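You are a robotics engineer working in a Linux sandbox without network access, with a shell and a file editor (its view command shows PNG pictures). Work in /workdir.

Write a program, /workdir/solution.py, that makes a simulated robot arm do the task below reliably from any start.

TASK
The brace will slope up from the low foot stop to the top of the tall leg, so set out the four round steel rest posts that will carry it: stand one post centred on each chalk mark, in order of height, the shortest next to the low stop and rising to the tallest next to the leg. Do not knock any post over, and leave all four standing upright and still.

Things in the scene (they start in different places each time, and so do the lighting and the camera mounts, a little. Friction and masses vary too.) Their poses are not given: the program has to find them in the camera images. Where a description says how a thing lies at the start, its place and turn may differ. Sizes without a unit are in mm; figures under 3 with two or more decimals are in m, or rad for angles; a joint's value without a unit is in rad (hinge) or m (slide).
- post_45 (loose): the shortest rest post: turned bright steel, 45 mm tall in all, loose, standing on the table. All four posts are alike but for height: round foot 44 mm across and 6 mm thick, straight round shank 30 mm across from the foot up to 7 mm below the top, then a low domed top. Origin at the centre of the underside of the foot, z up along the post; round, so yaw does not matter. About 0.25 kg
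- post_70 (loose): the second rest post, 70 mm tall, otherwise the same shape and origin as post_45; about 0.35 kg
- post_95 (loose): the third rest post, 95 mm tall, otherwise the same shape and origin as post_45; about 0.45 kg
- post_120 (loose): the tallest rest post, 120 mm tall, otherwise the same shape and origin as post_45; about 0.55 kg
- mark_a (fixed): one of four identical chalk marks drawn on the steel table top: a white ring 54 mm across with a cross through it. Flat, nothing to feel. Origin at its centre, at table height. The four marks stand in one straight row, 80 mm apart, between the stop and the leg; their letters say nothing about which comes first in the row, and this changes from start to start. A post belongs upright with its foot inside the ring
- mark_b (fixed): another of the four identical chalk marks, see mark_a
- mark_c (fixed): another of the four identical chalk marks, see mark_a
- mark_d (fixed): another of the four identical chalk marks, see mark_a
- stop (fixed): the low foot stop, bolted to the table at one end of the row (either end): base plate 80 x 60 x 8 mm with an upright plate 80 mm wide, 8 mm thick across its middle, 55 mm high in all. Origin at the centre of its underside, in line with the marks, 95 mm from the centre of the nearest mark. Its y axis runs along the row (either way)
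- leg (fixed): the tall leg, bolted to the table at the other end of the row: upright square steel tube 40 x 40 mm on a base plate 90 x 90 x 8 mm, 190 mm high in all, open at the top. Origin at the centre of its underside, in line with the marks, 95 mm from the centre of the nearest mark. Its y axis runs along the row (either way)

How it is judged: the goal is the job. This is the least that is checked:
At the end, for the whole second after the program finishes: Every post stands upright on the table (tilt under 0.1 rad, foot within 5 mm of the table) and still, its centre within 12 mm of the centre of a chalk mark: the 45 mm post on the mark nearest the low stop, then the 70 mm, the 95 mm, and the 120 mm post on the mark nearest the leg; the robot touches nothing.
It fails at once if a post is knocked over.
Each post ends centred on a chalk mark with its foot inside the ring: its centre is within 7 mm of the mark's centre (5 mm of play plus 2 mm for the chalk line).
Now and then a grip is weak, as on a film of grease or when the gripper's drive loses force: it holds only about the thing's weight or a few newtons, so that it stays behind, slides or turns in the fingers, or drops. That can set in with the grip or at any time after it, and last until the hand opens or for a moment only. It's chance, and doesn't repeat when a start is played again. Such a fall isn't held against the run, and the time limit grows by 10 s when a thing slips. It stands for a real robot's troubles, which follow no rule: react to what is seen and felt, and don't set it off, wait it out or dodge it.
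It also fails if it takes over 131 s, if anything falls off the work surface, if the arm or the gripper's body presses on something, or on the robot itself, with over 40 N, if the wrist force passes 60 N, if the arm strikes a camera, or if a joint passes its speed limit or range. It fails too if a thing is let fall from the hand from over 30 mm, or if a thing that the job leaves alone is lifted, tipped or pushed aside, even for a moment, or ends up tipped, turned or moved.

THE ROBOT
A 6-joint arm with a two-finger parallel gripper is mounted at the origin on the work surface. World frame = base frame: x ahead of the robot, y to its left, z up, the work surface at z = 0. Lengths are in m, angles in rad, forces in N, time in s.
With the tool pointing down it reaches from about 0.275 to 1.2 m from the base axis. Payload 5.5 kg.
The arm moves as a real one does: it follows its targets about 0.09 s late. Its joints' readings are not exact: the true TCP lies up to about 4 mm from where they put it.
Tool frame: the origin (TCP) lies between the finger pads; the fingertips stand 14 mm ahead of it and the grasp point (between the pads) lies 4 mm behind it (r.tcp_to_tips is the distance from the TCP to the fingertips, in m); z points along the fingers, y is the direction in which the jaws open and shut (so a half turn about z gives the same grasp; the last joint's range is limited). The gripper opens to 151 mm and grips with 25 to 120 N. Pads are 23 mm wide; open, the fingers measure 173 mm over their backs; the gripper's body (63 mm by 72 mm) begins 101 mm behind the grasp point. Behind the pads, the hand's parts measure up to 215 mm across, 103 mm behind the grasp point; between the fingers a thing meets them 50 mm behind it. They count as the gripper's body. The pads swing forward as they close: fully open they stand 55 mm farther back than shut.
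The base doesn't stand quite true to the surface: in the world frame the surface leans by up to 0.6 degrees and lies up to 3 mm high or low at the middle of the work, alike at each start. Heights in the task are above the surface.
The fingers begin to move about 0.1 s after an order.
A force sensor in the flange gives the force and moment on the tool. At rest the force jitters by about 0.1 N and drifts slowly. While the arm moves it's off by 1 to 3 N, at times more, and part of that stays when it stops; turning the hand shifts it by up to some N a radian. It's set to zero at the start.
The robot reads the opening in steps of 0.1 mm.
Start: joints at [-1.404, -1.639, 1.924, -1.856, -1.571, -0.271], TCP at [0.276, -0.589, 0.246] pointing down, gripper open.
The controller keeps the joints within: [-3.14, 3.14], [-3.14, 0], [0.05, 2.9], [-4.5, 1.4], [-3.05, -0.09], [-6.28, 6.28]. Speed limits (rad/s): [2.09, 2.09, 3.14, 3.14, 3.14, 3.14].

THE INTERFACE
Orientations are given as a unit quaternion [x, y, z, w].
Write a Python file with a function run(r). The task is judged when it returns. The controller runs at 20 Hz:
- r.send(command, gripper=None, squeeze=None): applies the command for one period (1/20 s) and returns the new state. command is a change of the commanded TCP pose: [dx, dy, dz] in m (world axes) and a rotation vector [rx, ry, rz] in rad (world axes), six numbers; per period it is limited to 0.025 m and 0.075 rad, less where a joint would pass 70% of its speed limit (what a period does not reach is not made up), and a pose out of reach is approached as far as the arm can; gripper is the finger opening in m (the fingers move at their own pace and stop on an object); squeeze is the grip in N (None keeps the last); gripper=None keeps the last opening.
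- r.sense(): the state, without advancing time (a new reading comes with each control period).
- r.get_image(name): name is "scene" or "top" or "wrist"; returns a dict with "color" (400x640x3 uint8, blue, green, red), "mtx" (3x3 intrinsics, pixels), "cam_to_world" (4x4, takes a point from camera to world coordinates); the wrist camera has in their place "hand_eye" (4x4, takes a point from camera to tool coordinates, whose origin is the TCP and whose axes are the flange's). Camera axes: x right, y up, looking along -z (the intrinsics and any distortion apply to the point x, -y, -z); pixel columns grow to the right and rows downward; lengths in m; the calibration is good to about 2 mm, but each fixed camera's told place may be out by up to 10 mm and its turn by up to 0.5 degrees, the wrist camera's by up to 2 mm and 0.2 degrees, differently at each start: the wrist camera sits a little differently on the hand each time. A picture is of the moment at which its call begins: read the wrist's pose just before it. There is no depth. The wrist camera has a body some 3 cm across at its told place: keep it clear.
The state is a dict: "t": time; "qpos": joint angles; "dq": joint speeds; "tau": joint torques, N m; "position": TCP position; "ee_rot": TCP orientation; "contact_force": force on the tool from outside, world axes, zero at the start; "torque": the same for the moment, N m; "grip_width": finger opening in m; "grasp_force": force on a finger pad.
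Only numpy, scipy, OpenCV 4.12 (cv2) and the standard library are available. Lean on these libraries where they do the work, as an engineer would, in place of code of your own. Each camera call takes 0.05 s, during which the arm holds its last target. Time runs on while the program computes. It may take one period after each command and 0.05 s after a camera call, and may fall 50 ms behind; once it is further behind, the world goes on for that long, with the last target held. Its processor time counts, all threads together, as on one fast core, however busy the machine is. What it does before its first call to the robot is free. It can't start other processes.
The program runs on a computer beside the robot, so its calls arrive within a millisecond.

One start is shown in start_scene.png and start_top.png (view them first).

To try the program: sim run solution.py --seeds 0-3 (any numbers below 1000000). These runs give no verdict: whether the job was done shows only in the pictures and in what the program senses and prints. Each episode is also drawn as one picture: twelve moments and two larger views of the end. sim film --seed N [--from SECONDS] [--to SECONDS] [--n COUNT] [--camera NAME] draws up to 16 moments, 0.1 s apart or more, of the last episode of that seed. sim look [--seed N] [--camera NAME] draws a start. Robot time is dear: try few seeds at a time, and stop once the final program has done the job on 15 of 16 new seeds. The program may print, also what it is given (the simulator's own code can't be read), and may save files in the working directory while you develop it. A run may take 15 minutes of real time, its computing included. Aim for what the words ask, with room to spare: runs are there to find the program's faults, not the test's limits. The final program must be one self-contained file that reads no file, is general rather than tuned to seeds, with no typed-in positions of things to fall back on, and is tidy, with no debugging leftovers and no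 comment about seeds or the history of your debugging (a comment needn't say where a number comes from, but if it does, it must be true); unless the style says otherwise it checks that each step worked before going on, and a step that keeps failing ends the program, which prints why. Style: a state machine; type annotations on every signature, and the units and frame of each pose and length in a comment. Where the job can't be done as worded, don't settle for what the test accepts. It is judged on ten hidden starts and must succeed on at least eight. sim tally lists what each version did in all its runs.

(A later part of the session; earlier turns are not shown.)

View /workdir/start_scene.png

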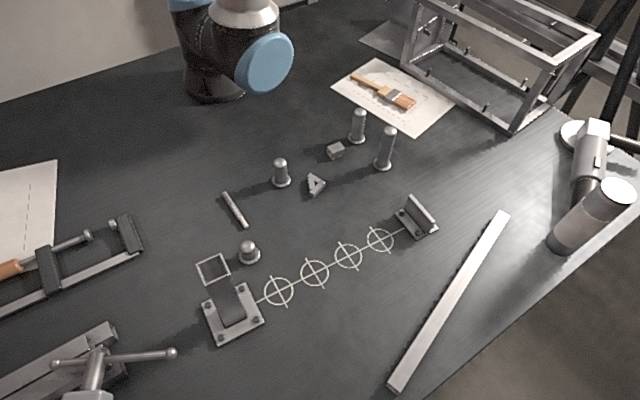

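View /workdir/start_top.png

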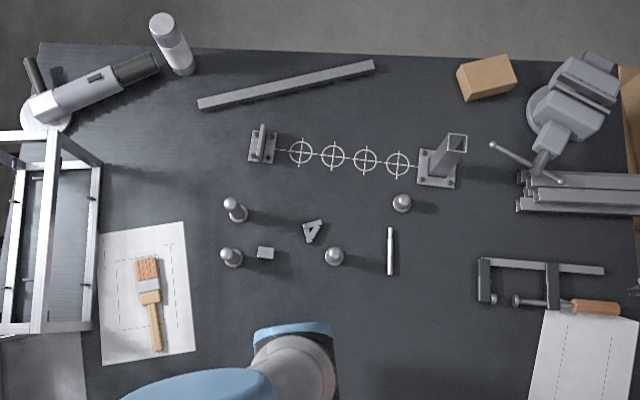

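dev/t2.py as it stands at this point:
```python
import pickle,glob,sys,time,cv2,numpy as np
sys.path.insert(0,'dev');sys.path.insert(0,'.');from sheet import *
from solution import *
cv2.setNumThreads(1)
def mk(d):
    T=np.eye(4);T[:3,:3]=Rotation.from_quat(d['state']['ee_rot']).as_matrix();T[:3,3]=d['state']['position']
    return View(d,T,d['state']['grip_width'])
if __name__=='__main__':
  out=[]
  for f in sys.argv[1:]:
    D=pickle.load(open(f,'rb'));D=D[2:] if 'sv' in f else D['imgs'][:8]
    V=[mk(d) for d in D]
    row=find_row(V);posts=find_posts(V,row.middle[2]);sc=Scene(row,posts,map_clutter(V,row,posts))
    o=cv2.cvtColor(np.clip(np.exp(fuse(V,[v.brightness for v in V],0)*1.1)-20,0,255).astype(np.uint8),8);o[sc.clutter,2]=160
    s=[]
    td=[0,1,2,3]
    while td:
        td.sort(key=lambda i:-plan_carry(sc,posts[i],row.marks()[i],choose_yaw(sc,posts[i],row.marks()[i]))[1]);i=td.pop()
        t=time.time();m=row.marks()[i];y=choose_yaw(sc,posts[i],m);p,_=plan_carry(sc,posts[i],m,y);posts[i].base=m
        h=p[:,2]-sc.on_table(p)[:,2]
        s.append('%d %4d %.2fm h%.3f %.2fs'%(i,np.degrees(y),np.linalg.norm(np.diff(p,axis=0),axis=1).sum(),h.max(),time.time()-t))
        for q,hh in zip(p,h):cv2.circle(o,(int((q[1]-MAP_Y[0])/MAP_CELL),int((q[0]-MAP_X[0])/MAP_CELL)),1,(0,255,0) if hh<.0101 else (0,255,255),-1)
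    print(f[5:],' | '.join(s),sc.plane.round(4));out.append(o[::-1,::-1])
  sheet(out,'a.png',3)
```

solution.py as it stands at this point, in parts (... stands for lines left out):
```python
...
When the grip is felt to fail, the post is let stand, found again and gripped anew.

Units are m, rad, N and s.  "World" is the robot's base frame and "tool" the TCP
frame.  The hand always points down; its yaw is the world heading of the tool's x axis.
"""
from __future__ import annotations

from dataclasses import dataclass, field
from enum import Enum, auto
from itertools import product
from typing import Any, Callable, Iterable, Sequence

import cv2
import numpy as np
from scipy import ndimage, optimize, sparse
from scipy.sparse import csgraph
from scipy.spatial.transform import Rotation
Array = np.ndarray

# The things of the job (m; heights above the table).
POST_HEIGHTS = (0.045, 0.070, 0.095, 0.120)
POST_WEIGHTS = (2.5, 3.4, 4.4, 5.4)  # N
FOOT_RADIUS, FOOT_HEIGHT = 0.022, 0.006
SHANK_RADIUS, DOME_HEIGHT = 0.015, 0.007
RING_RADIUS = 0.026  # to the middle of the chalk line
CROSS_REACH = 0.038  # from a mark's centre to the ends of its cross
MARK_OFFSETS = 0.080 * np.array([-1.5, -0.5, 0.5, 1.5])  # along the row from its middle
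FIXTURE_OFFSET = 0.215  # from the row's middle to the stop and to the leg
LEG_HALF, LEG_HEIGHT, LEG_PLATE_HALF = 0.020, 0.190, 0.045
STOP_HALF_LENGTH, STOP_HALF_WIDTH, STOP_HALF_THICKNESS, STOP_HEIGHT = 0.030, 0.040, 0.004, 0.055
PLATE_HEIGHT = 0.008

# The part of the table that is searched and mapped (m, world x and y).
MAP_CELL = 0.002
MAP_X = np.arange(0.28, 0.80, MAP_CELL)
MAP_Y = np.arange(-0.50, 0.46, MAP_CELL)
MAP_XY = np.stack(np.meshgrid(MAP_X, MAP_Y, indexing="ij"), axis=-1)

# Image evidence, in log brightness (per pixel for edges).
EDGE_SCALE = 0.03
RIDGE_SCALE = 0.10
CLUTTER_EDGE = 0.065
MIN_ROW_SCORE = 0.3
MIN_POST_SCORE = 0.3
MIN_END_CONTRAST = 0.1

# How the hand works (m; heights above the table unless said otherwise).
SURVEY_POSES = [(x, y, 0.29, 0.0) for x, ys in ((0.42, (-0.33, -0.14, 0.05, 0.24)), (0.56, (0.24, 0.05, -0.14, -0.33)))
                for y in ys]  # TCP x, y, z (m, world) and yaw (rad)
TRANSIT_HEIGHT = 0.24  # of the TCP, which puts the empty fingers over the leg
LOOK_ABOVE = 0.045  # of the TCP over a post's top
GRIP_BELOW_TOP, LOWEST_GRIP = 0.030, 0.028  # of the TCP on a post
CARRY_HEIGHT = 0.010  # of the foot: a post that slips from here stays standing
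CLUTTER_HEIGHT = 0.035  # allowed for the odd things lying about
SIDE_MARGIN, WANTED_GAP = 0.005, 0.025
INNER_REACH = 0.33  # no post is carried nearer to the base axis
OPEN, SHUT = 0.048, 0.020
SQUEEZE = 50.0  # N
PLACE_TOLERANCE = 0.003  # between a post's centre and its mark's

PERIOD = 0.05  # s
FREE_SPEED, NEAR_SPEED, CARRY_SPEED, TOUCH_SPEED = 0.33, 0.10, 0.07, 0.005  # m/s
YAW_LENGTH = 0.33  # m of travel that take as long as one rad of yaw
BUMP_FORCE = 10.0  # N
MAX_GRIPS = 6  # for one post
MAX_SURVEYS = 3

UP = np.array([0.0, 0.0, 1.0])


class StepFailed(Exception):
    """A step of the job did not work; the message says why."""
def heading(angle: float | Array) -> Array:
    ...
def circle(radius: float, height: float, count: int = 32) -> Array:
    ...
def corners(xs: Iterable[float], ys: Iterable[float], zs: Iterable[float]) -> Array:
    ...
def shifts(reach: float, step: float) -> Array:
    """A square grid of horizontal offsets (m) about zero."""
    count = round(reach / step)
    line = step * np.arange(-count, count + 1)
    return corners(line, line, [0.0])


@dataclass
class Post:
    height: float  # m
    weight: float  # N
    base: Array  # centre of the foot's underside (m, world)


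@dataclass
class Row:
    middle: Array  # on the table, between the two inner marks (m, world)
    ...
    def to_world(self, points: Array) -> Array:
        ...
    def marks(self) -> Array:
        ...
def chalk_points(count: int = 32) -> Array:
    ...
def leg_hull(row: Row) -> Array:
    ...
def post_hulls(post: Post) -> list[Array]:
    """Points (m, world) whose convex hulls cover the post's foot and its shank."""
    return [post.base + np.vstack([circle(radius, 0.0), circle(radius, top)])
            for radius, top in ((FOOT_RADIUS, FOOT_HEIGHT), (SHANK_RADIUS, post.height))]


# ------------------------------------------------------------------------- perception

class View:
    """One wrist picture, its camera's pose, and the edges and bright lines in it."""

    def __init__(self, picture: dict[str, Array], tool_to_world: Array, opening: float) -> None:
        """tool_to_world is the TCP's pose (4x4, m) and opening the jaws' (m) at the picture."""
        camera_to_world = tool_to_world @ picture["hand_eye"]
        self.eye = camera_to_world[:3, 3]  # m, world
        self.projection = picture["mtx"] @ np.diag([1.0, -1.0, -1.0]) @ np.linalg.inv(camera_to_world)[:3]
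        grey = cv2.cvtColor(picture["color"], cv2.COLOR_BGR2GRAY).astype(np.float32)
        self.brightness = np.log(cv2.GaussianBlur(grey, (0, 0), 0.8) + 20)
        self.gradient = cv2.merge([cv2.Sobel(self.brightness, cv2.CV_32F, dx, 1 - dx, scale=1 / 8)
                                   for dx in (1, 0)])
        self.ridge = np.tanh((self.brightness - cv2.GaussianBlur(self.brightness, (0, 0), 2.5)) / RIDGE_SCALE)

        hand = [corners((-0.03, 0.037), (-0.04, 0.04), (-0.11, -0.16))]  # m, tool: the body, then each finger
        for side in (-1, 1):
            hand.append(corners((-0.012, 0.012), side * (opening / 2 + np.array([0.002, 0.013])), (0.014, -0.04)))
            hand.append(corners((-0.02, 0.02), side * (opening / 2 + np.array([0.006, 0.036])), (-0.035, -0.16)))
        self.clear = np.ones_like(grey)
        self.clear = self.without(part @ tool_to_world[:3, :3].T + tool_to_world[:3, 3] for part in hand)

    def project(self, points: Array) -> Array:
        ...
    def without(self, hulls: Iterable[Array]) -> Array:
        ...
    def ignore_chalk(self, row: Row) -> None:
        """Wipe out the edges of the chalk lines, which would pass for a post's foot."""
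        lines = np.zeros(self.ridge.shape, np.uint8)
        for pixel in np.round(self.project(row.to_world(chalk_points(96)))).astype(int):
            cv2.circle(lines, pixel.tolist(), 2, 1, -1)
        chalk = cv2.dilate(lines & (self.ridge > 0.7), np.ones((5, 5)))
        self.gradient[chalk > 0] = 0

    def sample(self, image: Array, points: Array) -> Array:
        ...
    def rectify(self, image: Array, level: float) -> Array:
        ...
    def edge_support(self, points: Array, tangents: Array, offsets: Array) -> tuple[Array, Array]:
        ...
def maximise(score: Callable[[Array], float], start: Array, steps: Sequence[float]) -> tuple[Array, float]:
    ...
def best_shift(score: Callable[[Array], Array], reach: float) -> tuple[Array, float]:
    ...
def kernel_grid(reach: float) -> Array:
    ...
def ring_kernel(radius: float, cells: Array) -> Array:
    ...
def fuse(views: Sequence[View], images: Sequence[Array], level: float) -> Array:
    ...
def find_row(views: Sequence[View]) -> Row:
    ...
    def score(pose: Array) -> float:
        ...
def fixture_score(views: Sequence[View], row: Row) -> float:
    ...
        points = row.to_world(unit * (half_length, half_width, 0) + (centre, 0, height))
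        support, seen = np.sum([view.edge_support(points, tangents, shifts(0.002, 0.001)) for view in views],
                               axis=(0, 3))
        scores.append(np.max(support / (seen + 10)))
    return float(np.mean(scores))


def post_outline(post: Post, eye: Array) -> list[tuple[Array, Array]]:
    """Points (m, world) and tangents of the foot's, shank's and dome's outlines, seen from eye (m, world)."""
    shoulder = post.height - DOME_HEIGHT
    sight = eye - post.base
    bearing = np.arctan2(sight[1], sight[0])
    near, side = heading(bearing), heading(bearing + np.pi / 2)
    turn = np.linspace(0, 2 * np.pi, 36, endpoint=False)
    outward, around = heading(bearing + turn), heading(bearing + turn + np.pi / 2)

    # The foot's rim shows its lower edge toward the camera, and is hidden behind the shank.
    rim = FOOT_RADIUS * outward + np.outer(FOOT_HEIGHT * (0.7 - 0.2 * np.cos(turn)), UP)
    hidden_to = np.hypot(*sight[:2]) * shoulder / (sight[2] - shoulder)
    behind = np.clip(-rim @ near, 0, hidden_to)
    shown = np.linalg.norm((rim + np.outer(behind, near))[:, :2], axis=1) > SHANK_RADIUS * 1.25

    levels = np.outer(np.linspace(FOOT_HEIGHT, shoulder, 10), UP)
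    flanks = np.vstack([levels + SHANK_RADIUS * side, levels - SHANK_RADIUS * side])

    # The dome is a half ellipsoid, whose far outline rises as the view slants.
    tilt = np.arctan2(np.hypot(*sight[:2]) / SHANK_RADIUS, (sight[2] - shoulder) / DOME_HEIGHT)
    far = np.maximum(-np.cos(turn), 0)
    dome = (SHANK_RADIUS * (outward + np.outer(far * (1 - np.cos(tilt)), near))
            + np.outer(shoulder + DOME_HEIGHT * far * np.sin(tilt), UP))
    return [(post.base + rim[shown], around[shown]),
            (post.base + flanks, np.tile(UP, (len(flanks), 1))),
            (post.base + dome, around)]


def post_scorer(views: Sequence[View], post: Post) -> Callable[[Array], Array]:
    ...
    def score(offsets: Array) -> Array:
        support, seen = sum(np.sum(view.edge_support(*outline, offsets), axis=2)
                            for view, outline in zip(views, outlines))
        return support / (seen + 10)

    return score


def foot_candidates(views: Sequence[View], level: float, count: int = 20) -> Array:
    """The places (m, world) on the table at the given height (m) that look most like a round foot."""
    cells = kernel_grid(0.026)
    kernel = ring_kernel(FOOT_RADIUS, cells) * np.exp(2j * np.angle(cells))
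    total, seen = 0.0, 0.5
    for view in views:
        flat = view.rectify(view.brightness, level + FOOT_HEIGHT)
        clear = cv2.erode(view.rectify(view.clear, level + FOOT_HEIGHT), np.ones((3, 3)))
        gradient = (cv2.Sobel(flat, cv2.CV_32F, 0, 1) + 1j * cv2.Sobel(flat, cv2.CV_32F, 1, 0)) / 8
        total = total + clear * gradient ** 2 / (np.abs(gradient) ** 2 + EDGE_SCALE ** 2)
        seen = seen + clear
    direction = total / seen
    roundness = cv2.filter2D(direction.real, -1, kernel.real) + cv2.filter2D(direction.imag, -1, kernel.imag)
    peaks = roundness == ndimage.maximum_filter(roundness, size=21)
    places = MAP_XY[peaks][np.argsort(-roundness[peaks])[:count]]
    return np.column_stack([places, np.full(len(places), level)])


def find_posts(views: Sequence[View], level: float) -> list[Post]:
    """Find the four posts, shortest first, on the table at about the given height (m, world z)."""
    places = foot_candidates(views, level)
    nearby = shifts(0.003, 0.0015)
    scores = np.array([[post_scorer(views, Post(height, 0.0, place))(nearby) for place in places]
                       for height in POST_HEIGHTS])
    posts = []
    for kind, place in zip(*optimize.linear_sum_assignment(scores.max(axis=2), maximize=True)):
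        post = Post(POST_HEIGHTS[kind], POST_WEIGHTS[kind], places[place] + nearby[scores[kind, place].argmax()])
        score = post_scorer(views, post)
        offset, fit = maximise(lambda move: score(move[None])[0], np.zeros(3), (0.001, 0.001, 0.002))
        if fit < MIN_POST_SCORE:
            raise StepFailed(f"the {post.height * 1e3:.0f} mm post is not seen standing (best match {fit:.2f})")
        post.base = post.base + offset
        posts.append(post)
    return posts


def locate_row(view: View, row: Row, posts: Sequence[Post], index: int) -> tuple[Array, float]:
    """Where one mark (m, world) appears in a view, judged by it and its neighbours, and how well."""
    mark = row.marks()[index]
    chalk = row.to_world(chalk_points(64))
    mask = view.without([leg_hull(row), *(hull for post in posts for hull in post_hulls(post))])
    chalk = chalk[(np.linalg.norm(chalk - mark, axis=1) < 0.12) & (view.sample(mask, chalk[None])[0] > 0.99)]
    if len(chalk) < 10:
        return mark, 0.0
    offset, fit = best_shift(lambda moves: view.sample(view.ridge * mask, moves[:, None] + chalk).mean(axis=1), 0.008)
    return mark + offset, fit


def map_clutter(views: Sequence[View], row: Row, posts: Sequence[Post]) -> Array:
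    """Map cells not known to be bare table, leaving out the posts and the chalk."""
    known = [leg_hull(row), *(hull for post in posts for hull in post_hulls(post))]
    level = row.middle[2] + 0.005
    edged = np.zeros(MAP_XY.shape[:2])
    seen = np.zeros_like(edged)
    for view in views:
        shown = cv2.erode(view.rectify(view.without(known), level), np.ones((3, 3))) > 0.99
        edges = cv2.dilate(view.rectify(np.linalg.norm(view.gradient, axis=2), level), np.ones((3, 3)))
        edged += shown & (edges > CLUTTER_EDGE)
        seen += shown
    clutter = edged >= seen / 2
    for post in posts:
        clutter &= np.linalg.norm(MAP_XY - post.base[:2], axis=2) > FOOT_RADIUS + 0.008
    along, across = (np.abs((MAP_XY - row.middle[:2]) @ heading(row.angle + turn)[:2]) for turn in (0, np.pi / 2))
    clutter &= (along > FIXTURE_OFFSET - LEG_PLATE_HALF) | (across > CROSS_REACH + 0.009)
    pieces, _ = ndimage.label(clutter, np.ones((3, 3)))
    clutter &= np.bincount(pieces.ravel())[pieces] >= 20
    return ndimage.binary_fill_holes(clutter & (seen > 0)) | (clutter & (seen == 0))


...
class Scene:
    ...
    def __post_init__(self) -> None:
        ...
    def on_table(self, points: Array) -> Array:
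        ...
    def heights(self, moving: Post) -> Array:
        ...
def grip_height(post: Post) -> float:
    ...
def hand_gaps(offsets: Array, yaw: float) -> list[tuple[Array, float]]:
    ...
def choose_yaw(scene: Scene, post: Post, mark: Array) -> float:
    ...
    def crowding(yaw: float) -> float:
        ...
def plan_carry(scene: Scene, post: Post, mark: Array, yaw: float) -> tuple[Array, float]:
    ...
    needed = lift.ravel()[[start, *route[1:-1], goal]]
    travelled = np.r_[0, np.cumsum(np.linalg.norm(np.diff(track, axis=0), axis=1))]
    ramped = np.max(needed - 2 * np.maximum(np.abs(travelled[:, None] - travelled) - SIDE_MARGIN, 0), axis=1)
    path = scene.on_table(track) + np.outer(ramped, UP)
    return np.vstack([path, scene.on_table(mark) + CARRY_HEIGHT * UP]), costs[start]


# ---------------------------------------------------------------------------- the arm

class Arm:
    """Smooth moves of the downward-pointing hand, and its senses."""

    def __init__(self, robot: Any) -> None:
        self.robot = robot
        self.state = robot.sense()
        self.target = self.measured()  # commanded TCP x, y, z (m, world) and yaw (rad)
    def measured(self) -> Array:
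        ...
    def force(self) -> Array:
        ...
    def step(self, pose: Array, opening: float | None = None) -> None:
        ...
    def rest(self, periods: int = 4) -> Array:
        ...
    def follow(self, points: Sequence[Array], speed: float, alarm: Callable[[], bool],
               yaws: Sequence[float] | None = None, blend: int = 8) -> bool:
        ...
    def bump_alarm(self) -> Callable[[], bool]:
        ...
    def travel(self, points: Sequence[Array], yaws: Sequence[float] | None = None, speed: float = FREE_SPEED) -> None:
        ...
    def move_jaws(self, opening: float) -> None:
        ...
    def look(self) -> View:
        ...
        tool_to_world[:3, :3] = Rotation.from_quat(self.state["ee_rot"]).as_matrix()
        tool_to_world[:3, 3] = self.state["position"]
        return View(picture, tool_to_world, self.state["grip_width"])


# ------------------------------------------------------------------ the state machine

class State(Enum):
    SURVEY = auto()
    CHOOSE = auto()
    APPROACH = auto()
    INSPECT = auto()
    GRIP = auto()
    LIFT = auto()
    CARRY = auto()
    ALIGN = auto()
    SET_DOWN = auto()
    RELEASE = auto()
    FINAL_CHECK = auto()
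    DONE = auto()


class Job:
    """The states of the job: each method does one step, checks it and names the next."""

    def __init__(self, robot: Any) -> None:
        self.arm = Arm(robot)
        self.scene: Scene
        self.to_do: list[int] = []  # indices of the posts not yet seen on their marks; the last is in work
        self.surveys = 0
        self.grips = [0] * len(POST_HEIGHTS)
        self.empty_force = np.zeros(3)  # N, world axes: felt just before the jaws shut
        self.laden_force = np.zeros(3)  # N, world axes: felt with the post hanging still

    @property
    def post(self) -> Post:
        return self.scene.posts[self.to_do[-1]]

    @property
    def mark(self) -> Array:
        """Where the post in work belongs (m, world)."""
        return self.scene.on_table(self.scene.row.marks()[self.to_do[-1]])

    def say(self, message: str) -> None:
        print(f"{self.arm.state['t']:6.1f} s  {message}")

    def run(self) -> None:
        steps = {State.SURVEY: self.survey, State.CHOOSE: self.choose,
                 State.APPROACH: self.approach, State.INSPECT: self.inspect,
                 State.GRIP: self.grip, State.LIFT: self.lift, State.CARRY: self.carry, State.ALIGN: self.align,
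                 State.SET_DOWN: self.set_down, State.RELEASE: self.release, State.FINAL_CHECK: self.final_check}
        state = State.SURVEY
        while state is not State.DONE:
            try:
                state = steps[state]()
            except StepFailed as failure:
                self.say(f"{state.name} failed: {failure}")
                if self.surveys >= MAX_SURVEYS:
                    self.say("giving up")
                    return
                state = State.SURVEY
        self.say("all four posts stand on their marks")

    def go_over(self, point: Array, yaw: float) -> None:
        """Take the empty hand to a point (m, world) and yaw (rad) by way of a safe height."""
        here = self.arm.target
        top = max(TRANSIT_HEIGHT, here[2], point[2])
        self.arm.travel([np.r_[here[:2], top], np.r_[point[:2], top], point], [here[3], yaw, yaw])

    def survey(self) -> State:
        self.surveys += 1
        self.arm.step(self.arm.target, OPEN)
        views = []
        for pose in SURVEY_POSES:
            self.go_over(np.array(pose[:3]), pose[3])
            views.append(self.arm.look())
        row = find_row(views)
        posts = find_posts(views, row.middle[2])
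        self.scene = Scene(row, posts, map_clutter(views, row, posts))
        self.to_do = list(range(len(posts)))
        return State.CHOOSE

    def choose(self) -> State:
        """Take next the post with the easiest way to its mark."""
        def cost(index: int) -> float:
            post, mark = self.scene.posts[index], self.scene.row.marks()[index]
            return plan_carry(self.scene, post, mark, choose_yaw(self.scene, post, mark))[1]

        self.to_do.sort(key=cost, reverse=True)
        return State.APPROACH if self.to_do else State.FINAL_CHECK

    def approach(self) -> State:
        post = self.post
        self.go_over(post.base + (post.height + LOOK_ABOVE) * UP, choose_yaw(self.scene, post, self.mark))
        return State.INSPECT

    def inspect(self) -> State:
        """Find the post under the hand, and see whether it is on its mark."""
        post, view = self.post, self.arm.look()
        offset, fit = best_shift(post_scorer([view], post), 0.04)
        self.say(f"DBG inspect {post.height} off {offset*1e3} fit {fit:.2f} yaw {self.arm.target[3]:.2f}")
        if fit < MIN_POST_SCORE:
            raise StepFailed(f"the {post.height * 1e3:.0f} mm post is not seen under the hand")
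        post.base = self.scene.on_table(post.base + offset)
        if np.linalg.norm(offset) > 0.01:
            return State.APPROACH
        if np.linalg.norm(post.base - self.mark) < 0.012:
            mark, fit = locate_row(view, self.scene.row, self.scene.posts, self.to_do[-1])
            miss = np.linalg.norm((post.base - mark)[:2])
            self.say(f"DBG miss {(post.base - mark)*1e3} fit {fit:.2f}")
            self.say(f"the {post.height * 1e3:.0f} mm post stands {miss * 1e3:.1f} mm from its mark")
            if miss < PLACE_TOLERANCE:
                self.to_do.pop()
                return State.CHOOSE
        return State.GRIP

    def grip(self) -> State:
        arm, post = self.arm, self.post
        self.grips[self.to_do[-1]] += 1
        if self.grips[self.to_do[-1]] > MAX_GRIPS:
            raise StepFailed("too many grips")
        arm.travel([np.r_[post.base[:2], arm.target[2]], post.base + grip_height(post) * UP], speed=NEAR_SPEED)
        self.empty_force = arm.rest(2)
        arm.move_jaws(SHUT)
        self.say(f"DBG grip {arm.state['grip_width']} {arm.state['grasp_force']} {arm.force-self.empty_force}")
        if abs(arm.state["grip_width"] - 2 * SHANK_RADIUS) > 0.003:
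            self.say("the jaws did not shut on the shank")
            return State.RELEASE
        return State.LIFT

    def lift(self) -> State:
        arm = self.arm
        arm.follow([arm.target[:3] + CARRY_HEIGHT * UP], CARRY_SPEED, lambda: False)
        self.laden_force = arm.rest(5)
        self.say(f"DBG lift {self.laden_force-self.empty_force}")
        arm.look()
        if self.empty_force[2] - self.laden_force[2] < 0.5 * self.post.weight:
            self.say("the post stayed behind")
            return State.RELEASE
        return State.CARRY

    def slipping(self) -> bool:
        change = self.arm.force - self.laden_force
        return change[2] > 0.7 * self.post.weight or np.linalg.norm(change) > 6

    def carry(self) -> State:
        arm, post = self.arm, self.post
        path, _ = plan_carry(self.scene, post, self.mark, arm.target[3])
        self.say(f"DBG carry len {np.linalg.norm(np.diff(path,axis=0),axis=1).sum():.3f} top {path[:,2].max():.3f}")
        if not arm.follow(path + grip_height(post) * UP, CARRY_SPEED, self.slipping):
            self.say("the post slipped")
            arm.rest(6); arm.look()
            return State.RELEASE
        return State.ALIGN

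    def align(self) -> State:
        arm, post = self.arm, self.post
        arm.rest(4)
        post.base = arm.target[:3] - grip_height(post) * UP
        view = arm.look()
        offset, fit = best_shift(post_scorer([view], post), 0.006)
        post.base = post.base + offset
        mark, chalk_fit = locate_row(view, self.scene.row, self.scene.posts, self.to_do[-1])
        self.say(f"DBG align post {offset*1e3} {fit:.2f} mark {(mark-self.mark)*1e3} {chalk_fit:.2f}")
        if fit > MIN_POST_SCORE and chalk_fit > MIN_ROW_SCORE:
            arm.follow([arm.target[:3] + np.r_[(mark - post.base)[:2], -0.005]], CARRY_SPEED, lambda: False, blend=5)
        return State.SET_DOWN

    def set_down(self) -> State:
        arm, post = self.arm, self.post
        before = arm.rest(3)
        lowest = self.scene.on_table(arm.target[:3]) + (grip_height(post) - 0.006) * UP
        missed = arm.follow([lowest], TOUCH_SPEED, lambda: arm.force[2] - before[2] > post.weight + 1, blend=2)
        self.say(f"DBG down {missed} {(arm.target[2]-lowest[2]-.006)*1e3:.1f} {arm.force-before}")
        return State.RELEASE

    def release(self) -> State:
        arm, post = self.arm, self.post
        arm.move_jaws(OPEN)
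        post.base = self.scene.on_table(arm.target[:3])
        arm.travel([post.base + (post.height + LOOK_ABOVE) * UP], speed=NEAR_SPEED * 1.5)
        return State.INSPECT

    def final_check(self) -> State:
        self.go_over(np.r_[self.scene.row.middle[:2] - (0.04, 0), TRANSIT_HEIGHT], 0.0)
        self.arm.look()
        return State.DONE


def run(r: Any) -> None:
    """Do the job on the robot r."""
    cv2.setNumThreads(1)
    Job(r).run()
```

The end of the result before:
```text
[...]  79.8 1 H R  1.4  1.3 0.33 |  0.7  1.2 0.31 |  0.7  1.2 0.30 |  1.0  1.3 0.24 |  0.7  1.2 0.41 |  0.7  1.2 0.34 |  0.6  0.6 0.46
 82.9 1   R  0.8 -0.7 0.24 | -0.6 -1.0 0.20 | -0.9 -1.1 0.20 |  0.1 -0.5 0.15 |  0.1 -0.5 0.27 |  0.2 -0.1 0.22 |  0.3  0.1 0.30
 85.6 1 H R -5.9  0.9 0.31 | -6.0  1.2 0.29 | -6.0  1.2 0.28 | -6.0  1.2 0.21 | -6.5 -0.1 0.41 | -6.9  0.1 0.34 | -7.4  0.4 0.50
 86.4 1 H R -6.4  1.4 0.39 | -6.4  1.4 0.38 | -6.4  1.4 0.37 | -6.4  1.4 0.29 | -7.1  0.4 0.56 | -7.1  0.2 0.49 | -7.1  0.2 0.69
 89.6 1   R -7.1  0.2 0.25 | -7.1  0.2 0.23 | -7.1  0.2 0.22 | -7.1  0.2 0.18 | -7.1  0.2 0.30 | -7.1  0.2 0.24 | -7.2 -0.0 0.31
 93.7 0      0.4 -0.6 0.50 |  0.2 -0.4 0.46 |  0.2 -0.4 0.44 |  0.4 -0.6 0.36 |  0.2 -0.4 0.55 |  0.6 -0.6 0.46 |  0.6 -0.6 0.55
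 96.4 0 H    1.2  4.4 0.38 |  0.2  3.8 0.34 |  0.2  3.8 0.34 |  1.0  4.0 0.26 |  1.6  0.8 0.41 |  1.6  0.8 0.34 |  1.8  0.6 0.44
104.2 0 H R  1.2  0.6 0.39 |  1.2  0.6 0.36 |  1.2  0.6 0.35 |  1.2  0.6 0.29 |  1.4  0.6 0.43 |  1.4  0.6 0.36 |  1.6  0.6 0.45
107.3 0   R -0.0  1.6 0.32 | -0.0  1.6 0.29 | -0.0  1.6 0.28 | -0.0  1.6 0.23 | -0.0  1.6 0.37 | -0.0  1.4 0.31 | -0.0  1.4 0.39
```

```bash
cd /workdir; python3 - <<'E'
s=open('dev/part1.py').read()
def rep(a,b):
    global s
    assert a in s,a
    s=s.replace(a,b)
rep("EDGE_SCALE = 0.03\nRIDGE_SCALE = 0.10","EDGE_SCALE = 0.06\nRIDGE_SCALE = 0.10\nSEAM_SCALE = 0.04")
rep("MIN_POST_SCORE = 0.3","MIN_POST_SCORE = 0.3  # in the survey\nMIN_CLOSE_SCORE = 0.18  # in one picture, where the chalk may hide part of the outline")
rep("/ RIDGE_SCALE)\n","/ RIDGE_SCALE)\n        self.seam = np.tanh((cv2.GaussianBlur(self.brightness, (0, 0), 1.5) - self.brightness) / SEAM_SCALE)\n")
rep("the edges and bright lines in it","the edges, bright lines (ridge) and dark lines (seam) in it")
rep("        self.gradient[chalk > 0] = 0\n","        self.gradient[chalk > 0] = 0\n        self.seam[chalk > 0] = 0\n")
a=s.index("def post_outline");b=s.index("    shoulder = post.height")
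s=s[:a]+'''def post_outline(post: Post, eye: Array) -> tuple[Array, Array, Array]:
    """The post as seen from eye (m, world): outline points (m, world), their tangents, and seam points (m, world)."""
'''+s[b:]
a=s.index("    return [(post.base + rim[shown]");b=s.index("def foot_candidates")
s=s[:a]+'''
    # Dark seams show where the near side of the shank meets the foot and the dome.
    arc = SHANK_RADIUS * heading(bearing + np.linspace(-1.1, 1.1, 14))
    seams = np.vstack([arc + FOOT_HEIGHT * UP, arc + shoulder * UP])
    tangents = np.vstack([around[shown], np.tile(UP, (len(flanks), 1)), around])
    return post.base + np.vstack([rim[shown], flanks, dome]), tangents, post.base + seams


def post_scorer(views: Sequence[View], post: Post) -> Callable[[Array], Array]:
    """A function that scores how well the post, moved by each of some offsets (m, world), matches the views."""
    outlines = [(view, view.seam * view.clear, *post_outline(post, view.eye)) for view in views]

    def score(offsets: Array) -> Array:
        total, count = 0.0, 10.0
        for view, seam, points, tangents, seam_points in outlines:
            support, seen = view.edge_support(points, tangents, offsets)
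            total = total + support.sum(axis=1) + 0.5 * view.sample(seam, offsets[:, None] + seam_points).sum(axis=1)
            count = count + seen.sum(axis=1)
        return total / count

    return score


'''+s[b:]
a=s.index("def locate_row");b=s.index("def map_clutter")
s=s[:a]+'''def locate_chalk(view: View, row: Row, posts: Sequence[Post], place: Array) -> Array | None:
    """How far (m, world) the marks near a place (m, world) appear from where the row has them, if they are seen."""
    chalk = row.to_world(chalk_points(64))
    mask = view.without([leg_hull(row), *(hull for post in posts for hull in post_hulls(post))])
    chalk = chalk[(np.linalg.norm(chalk - place, axis=1) < 0.12) & (view.sample(mask, chalk[None])[0] > 0.99)]
    if len(chalk) < 20:
        return None
    offset, fit = best_shift(lambda moves: view.sample(view.ridge * mask, moves[:, None] + chalk).mean(axis=1), 0.008)
    return offset if fit > MIN_ROW_SCORE else None


def sight(view: View, row: Row, posts: Sequence[Post], index: int, reach: float) -> tuple[Array | None, Array]:
    """Where one view shows a post's base (None if not within reach, m) and that post's mark (both m, world).

    Both come from the same picture, so the camera's mounting error drops out of their difference.
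    """
    post = posts[index]
    shift = locate_chalk(view, row, posts, post.base)
    if shift is not None:
        row = replace(row, middle=row.middle + shift)
    view.ignore_chalk(row)
    offset, fit = best_shift(post_scorer([view], post), reach)
    print(f"   DBG sight {index} off {offset*1e3} fit {fit:.2f} chalk {None if shift is None else shift*1e3}")
    return post.base + offset if fit > MIN_CLOSE_SCORE else None, row.marks()[index]


'''+s[b:]
rep("dataclass, field","dataclass, field, replace")
rep("from itertools import product","from functools import cache\nfrom itertools import product")
rep("from dataclasses","from collections import deque\nfrom copy import copy\nfrom dataclasses")
rep("0.07, 0.005  # m/s","0.07, 0.008  # m/s")
rep("BUMP_FORCE = 10.0  # N","BUMP_FORCE, SNAG_FORCE, TOUCH_FORCE = 12.0, 5.0, 2.0  # N: on the empty hand, on a carried post, on setting down\nLAST_CHECK_TIME = 112.0  # s: later than this there is no time for a second look at the whole row")
rep("PLACE_TOLERANCE = 0.003 ","PLACE_TOLERANCE = 0.0035 ")
open('dev/part1.py','w').write(s)

s=open('dev/part2.py').read()
rep('''

# ---------------------------------------------------------------------------- the arm''','''

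def plan_order(scene: Scene) -> list[int]:
    """The order of the posts (as indices) that makes their carries easiest in all."""
    marks = scene.row.marks()

    @cache
    def best(waiting: frozenset[int]) -> tuple[float, list[int]]:
        stage = copy(scene)
        stage.posts = [post if index in waiting else replace(post, base=marks[index])
                       for index, post in enumerate(scene.posts)]
        options = []
        for index in waiting:
            post, mark = stage.posts[index], marks[index]
            _, cost = plan_carry(stage, post, mark, choose_yaw(stage, post, mark))
            later_cost, later = best(waiting - {index})
            options.append((cost + later_cost, [index, *later]))
        return min(options, default=(0.0, []))

    return best(frozenset(range(len(marks))))[1]


# ---------------------------------------------------------------------------- the arm''')
a=s.index("class State(Enum)")
s=s[:a]+'''class State(Enum):
    SURVEY = auto()
    APPROACH = auto()
    INSPECT = auto()
    GRIP = auto()
    LIFT = auto()
    CARRY = auto()
    ALIGN = auto()
    SET_DOWN = auto()
    RELEASE = auto()
    CHECK_ROW = auto()
    DONE = auto()
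    GAVE_UP = auto()


class Job:
    """The states of the job: each method does one step, checks it and names the next."""

    def __init__(self, robot: Any) -> None:
        self.arm = Arm(robot)
        self.scene: Scene
        self.to_do: list[int] = []  # indices of the posts not yet seen on their marks; the first is in work
        self.surveys = 0
        self.grips = [0] * len(POST_HEIGHTS)
        self.stops = 0  # false alarms in the present carry
        self.row_checked = False
        self.empty_force = np.zeros(3)  # N, world axes: felt just before the jaws shut

    @property
    def post(self) -> Post:
        return self.scene.posts[self.to_do[0]]

    @property
    def mark(self) -> Array:
        """Where the post in work belongs (m, world)."""
        return self.scene.on_table(self.scene.row.marks()[self.to_do[0]])

    def say(self, message: str) -> None:
        print(f"{self.arm.state['t']:6.1f} s  {message}")

    def run(self) -> None:
        steps = {State.SURVEY: self.survey, State.APPROACH: self.approach, State.INSPECT: self.inspect,
                 State.GRIP: self.grip, State.LIFT: self.lift, State.CARRY: self.carry, State.ALIGN: self.align,
                 State.SET_DOWN: self.set_down, State.RELEASE: self.release, State.CHECK_ROW: self.check_row}
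        state = State.SURVEY
        while state in steps:
            try:
                state = steps[state]()
            except StepFailed as failure:
                self.say(f"{state.name} failed: {failure}")
                state = State.SURVEY if self.surveys < MAX_SURVEYS else State.GAVE_UP
        self.say("all four posts stand on their marks" if state is State.DONE else "giving up: the job is not done")

    def go_over(self, point: Array, yaw: float) -> None:
        """Take the empty hand to a point (m, world) and yaw (rad) by way of a safe height."""
        here = self.arm.target
        top = max(TRANSIT_HEIGHT, here[2], point[2])
        self.arm.travel([np.r_[here[:2], top], np.r_[point[:2], top], point], [here[3], yaw, yaw])

    def sight(self, view: View, index: int, reach: float) -> tuple[Array | None, Array]:
        """A post's base, if seen within reach (m) of where it should be, and its mark (both m, world)."""
        return sight(view, self.scene.row, self.scene.posts, index, reach)

    def pads_weak(self) -> bool:
        return self.arm.state["grasp_force"] < 0.6 * SQUEEZE

    def post_hangs(self) -> bool:
        """Stand still and feel whether the post's weight, and nothing else, is on the hand."""
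        load = self.arm.rest(6) - self.empty_force
        print("   DBG load", load)
        return -load[2] > 0.55 * self.post.weight and np.linalg.norm(load[:2]) < SNAG_FORCE

    def foot_lift(self) -> float:
        """Height (m) of the held post's foot above the table, if it has not slid."""
        tcp = self.arm.state["position"]
        return tcp[2] - grip_height(self.post) - self.scene.on_table(tcp)[2]

    def survey(self) -> State:
        """Photograph the table from above and find everything on it."""
        self.surveys += 1
        self.arm.step(self.arm.target, OPEN)
        views = []
        for pose in SURVEY_POSES:
            self.go_over(np.array(pose[:3]), pose[3])
            views.append(self.arm.look())
        row = find_row(views)
        posts = find_posts(views, row.middle[2])
        self.scene = Scene(row, posts, map_clutter(views, row, posts))
        self.to_do = plan_order(self.scene)
        return State.APPROACH

    def approach(self) -> State:
        """Bring the open hand over the post in work."""
        post = self.post
        self.go_over(post.base + (post.height + LOOK_ABOVE) * UP, choose_yaw(self.scene, post, self.mark))
        return State.INSPECT

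    def inspect(self) -> State:
        """Find the post under the hand, and see whether it stands on its mark."""
        post, view = self.post, self.arm.look()
        base, mark = self.sight(view, self.to_do[0], 0.04)
        if base is None:
            raise StepFailed(f"the {post.name} is not seen standing under the hand")
        post.base = self.scene.on_table(base)
        miss = np.linalg.norm((base - mark)[:2])
        if miss < 0.03: print("   DBG miss", (base - mark)*1e3)
        if miss > PLACE_TOLERANCE:
            return State.GRIP
        self.say(f"the {post.name} stands {miss * 1e3:.1f} mm from its mark's centre")
        self.to_do.pop(0)
        if self.to_do:
            return State.APPROACH
        return State.DONE if self.row_checked or self.arm.state["t"] > LAST_CHECK_TIME else State.CHECK_ROW

    def grip(self) -> State:
        """Go down round the post and shut the jaws on its shank."""
        arm, post = self.arm, self.post
        self.grips[self.to_do[0]] += 1
        if self.grips[self.to_do[0]] > MAX_GRIPS:
            self.say(f"the {post.name} is still not on its mark after {MAX_GRIPS} grips")
            return State.GAVE_UP
        if np.linalg.norm(post.base[:2] - arm.target[:2]) > 0.005:
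            arm.travel([np.r_[post.base[:2], arm.target[2]]], speed=NEAR_SPEED)
        arm.travel([np.r_[post.base[:2], arm.target[2]], post.base + grip_height(post) * UP], speed=NEAR_SPEED)
        self.empty_force = arm.rest(2)
        arm.move_jaws(SHUT)
        if abs(arm.state["grip_width"] - 2 * SHANK_RADIUS) > 0.005:
            self.say(f"the jaws did not shut on the {post.name}")
            return State.RELEASE
        return State.LIFT

    def lift(self) -> State:
        """Raise the post off the table and feel that it came along."""
        self.stops = 0
        self.arm.follow([self.arm.target[:3] + CARRY_HEIGHT * UP], CARRY_SPEED, self.pads_weak)
        if not self.post_hangs() or self.pads_weak():
            self.say(f"the grip does not hold the {self.post.name}")
            return State.SET_DOWN
        return State.CARRY

    def carry(self) -> State:
        """Take the post to its mark, stopping at once if it is felt to slip or snag."""
        arm, post = self.arm, self.post
        post.base = self.scene.on_table(arm.target[:3])
        path, _ = plan_carry(self.scene, post, self.mark, arm.target[3])
        self.say(f"DBG carry yaw {arm.target[3]:.2f} len {np.linalg.norm(np.diff(path,axis=0),axis=1).sum():.3f} top {path[:,2].max():.3f}")
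        forces = deque([arm.force] * 20, maxlen=20)
        weak = False

        def alarm() -> bool:
            nonlocal weak
            # While passing over something there is nowhere to set the post down.
            weak = weak or self.pads_weak()
            forces.append(arm.force)
            usual = np.median(forces, axis=0)
            eased = (forces[-1][2] + forces[-2][2]) / 2 - usual[2] > 0.6 * post.weight
            snagged = np.linalg.norm(arm.force - usual) > SNAG_FORCE
            return eased or snagged or (weak and self.foot_lift() < CARRY_HEIGHT + 0.002)

        arrived = arm.follow(path + grip_height(post) * UP, CARRY_SPEED, alarm)
        self.stops += not arrived
        if not arrived: self.say(f"DBG stop {weak}")
        if not self.post_hangs() or weak or self.stops > MAX_STOPS:
            self.say(f"the {post.name} slipped or snagged on the way")
            return State.SET_DOWN
        return State.ALIGN if arrived else State.CARRY

    def align(self) -> State:
        """Centre the hanging post over its ring, both seen in one picture."""
        arm, post = self.arm, self.post
        post.base = arm.target[:3] - grip_height(post) * UP
        base, mark = self.sight(arm.look(), self.to_do[0], 0.006)
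        if base is not None:
            arm.follow([arm.target[:3] + np.r_[(mark - base)[:2], 0.0]], CARRY_SPEED, self.pads_weak, blend=5)
        return State.SET_DOWN

    def set_down(self) -> State:
        """Lower the post until the table is felt, or surely reached if the post slides in the fingers."""
        arm = self.arm
        lowest = self.scene.on_table(arm.target[:3]) + (grip_height(self.post) - 0.004) * UP
        missed = arm.follow([lowest], TOUCH_SPEED, lambda: arm.force[2] - self.empty_force[2] > TOUCH_FORCE, blend=2)
        print(f"   DBG down {missed} {self.foot_lift()*1e3:.1f} {arm.force-self.empty_force}")
        return State.RELEASE

    def release(self) -> State:
        """Open the jaws and rise clear of the post."""
        arm, post = self.arm, self.post
        arm.move_jaws(OPEN)
        if arm.state["grip_width"] < OPEN - 0.005:
            self.say("the jaws do not open")
            return State.GAVE_UP
        post.base = self.scene.on_table(arm.target[:3])
        arm.travel([post.base + (post.height + LOOK_ABOVE) * UP], speed=NEAR_SPEED)
        return State.INSPECT

    def check_row(self) -> State:
        """Look at the whole row, and go back for a close look at any post in doubt."""
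        self.row_checked = True
        self.go_over(np.r_[self.scene.row.middle[:2], TRANSIT_HEIGHT], 0.0)
        view = self.arm.look()
        for index in range(len(POST_HEIGHTS)):
            base, mark = self.sight(view, index, 0.01)
            if base is not None: print("   DBG final", (base - mark)*1e3)
            if base is None or np.linalg.norm((base - mark)[:2]) > RING_PLAY:
                self.to_do.append(index)
        return State.APPROACH if self.to_do else State.DONE


def run(r: Any) -> None:
    """Do the job on the robot r."""
    cv2.setNumThreads(1)
    Job(r).run()
'''
open('dev/part2.py','w').write(s)
s=open('dev/part1.py').read()
rep("MAX_SURVEYS = 3","MAX_STOPS = 3  # on false alarms in one carry\nMAX_SURVEYS = 3")
rep("CROSS_REACH =","RING_PLAY = 0.005  # of a foot inside its ring\nCROSS_REACH =")
rep("underside (m, world)\n","underside (m, world)\n\n    @property\n    def name(self) -> str:\n        return f\"{self.height * 1e3:.0f} mm post\"\n")
rep("the {post.height * 1e3:.0f} mm post is","the {post.name} is")
open('dev/part1.py','w').write(s)
s=open('dev/t2.py').read()
rep("    td=[0,1,2,3]\n    while td:\n        td.sort(key=lambda i:-plan_carry(sc,posts[i],row.marks()[i],choose_yaw(sc,posts[i],row.marks()[i]))[1]);i=td.pop()\n",
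"""    print('  cls',[np.array([post_scorer(V,Post(h,0,p.base))(shifts(.002,.001)).max() for h in POST_HEIGHTS]).round(2).tolist() for p in posts],'other %.2f'%max(post_scorer(V,Post(h,0,c))(shifts(.003,.0015)).max() for h in POST_HEIGHTS for c in foot_candidates(V,row.middle[2]) if min(np.linalg.norm(c-p.base) for p in posts)>.01),'ends %.2f %.2f'%(fixture_score(V,row),fixture_score(V,Row(row.middle,row.angle+np.pi))))
    t=time.time();td=plan_order(sc);s.append('%.1fs'%(time.time()-t))
    for i in td:
""")
open('dev/t2.py','w').write(s)
E
cat dev/part1.py dev/part2.py > solution.py; cat solution.py dev/wrap.py > dev/logged.py;python3 dev/t2.py data/sv[01345]* data/run*
```

View /workdir/a.png

```text
  cls [[0.49, 0.27, 0.27, 0.27], [0.35, 0.54, 0.31, 0.31], [0.32, 0.33, 0.51, 0.29], [0.34, 0.4, 0.4, 0.58]] other 0.19 ends 0.55 0.16
sv0_49057.pkl 3.0s | 0   75 0.12m h0.010 0.10s | 2    0 0.29m h0.010 0.10s | 3  -59 0.77m h0.010 0.10s | 1   59 0.15m h0.010 0.10s [-0.0017 -0.0053 -0.0065]
  cls [[0.55, 0.29, 0.23, 0.3], [0.39, 0.6, 0.32, 0.33], [0.35, 0.39, 0.58, 0.3], [0.35, 0.36, 0.36, 0.59]] other 0.20 ends 0.53 0.07
sv1_49057.pkl 2.8s | 3  -59 0.20m h0.010 0.09s | 0  -90 0.78m h0.010 0.09s | 1   45 0.53m h0.019 0.09s | 2  -59 0.48m h0.010 0.09s [ 0.0003  0.0016 -0.0062]
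  cls [[0.58, 0.35, 0.34, 0.31], [0.34, 0.62, 0.31, 0.34], [0.41, 0.46, 0.61, 0.4], [0.41, 0.42, 0.46, 0.65]] other 0.27 ends 0.51 0.09
sv3_49057.pkl 2.9s | 3  -59 0.34m h0.010 0.09s | 0   75 0.17m h0.031 0.10s | 1   75 0.25m h0.010 0.09s | 2  -59 0.35m h0.010 0.08s [-0.0019 -0.0008 -0.0102]
  cls [[0.6, 0.33, 0.31, 0.31], [0.41, 0.57, 0.37, 0.3], [0.36, 0.38, 0.59, 0.32], [0.42, 0.41, 0.42, 0.59]] other 0.19 ends 0.53 0.10
sv4_49057.pkl 2.8s | 1  -90 0.26m h0.010 0.09s | 0   75 0.07m h0.010 0.09s | 3   59 0.53m h0.010 0.09s | 2   45 0.12m h0.010 0.08s [-0.0005 -0.0008 -0.0099]
  cls [[0.59, 0.32, 0.27, 0.27], [0.43, 0.63, 0.39, 0.35], [0.43, 0.44, 0.59, 0.39], [0.4, 0.41, 0.41, 0.7]] other 0.29 ends 0.59 0.11
sv5_49057.pkl 2.8s | 0   75 0.10m h0.010 0.09s | 3   59 0.66m h0.010 0.09s | 2   45 0.64m h0.045 0.09s | 1  -59 0.58m h0.010 0.10s [ 0.0005 -0.0012 -0.0045]
  cls [[0.6, 0.33, 0.34, 0.34], [0.37, 0.56, 0.34, 0.33], [0.4, 0.39, 0.59, 0.35], [0.42, 0.42, 0.41, 0.6]] other 0.22 ends 0.56 0.06
run_3893_1853.pkl 2.8s | 0  -75 0.07m h0.010 0.08s | 1  -90 0.26m h0.010 0.08s | 3   59 0.50m h0.010 0.08s | 2   45 0.13m h0.010 0.09s [-0.0007 -0.0047 -0.0081]
  cls [[0.61, 0.34, 0.32, 0.3], [0.4, 0.61, 0.38, 0.35], [0.41, 0.39, 0.6, 0.37], [0.4, 0.41, 0.41, 0.63]] other 0.22 ends 0.58 0.12
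run_b1ce_2127.pkl 2.8s | 0  -90 0.52m h0.031 0.08s | 3  -59 0.20m h0.010 0.08s | 1   45 0.53m h0.019 0.08s | 2  -59 0.51m h0.045 0.08s [-0.0002 -0.0003 -0.004 ]
```

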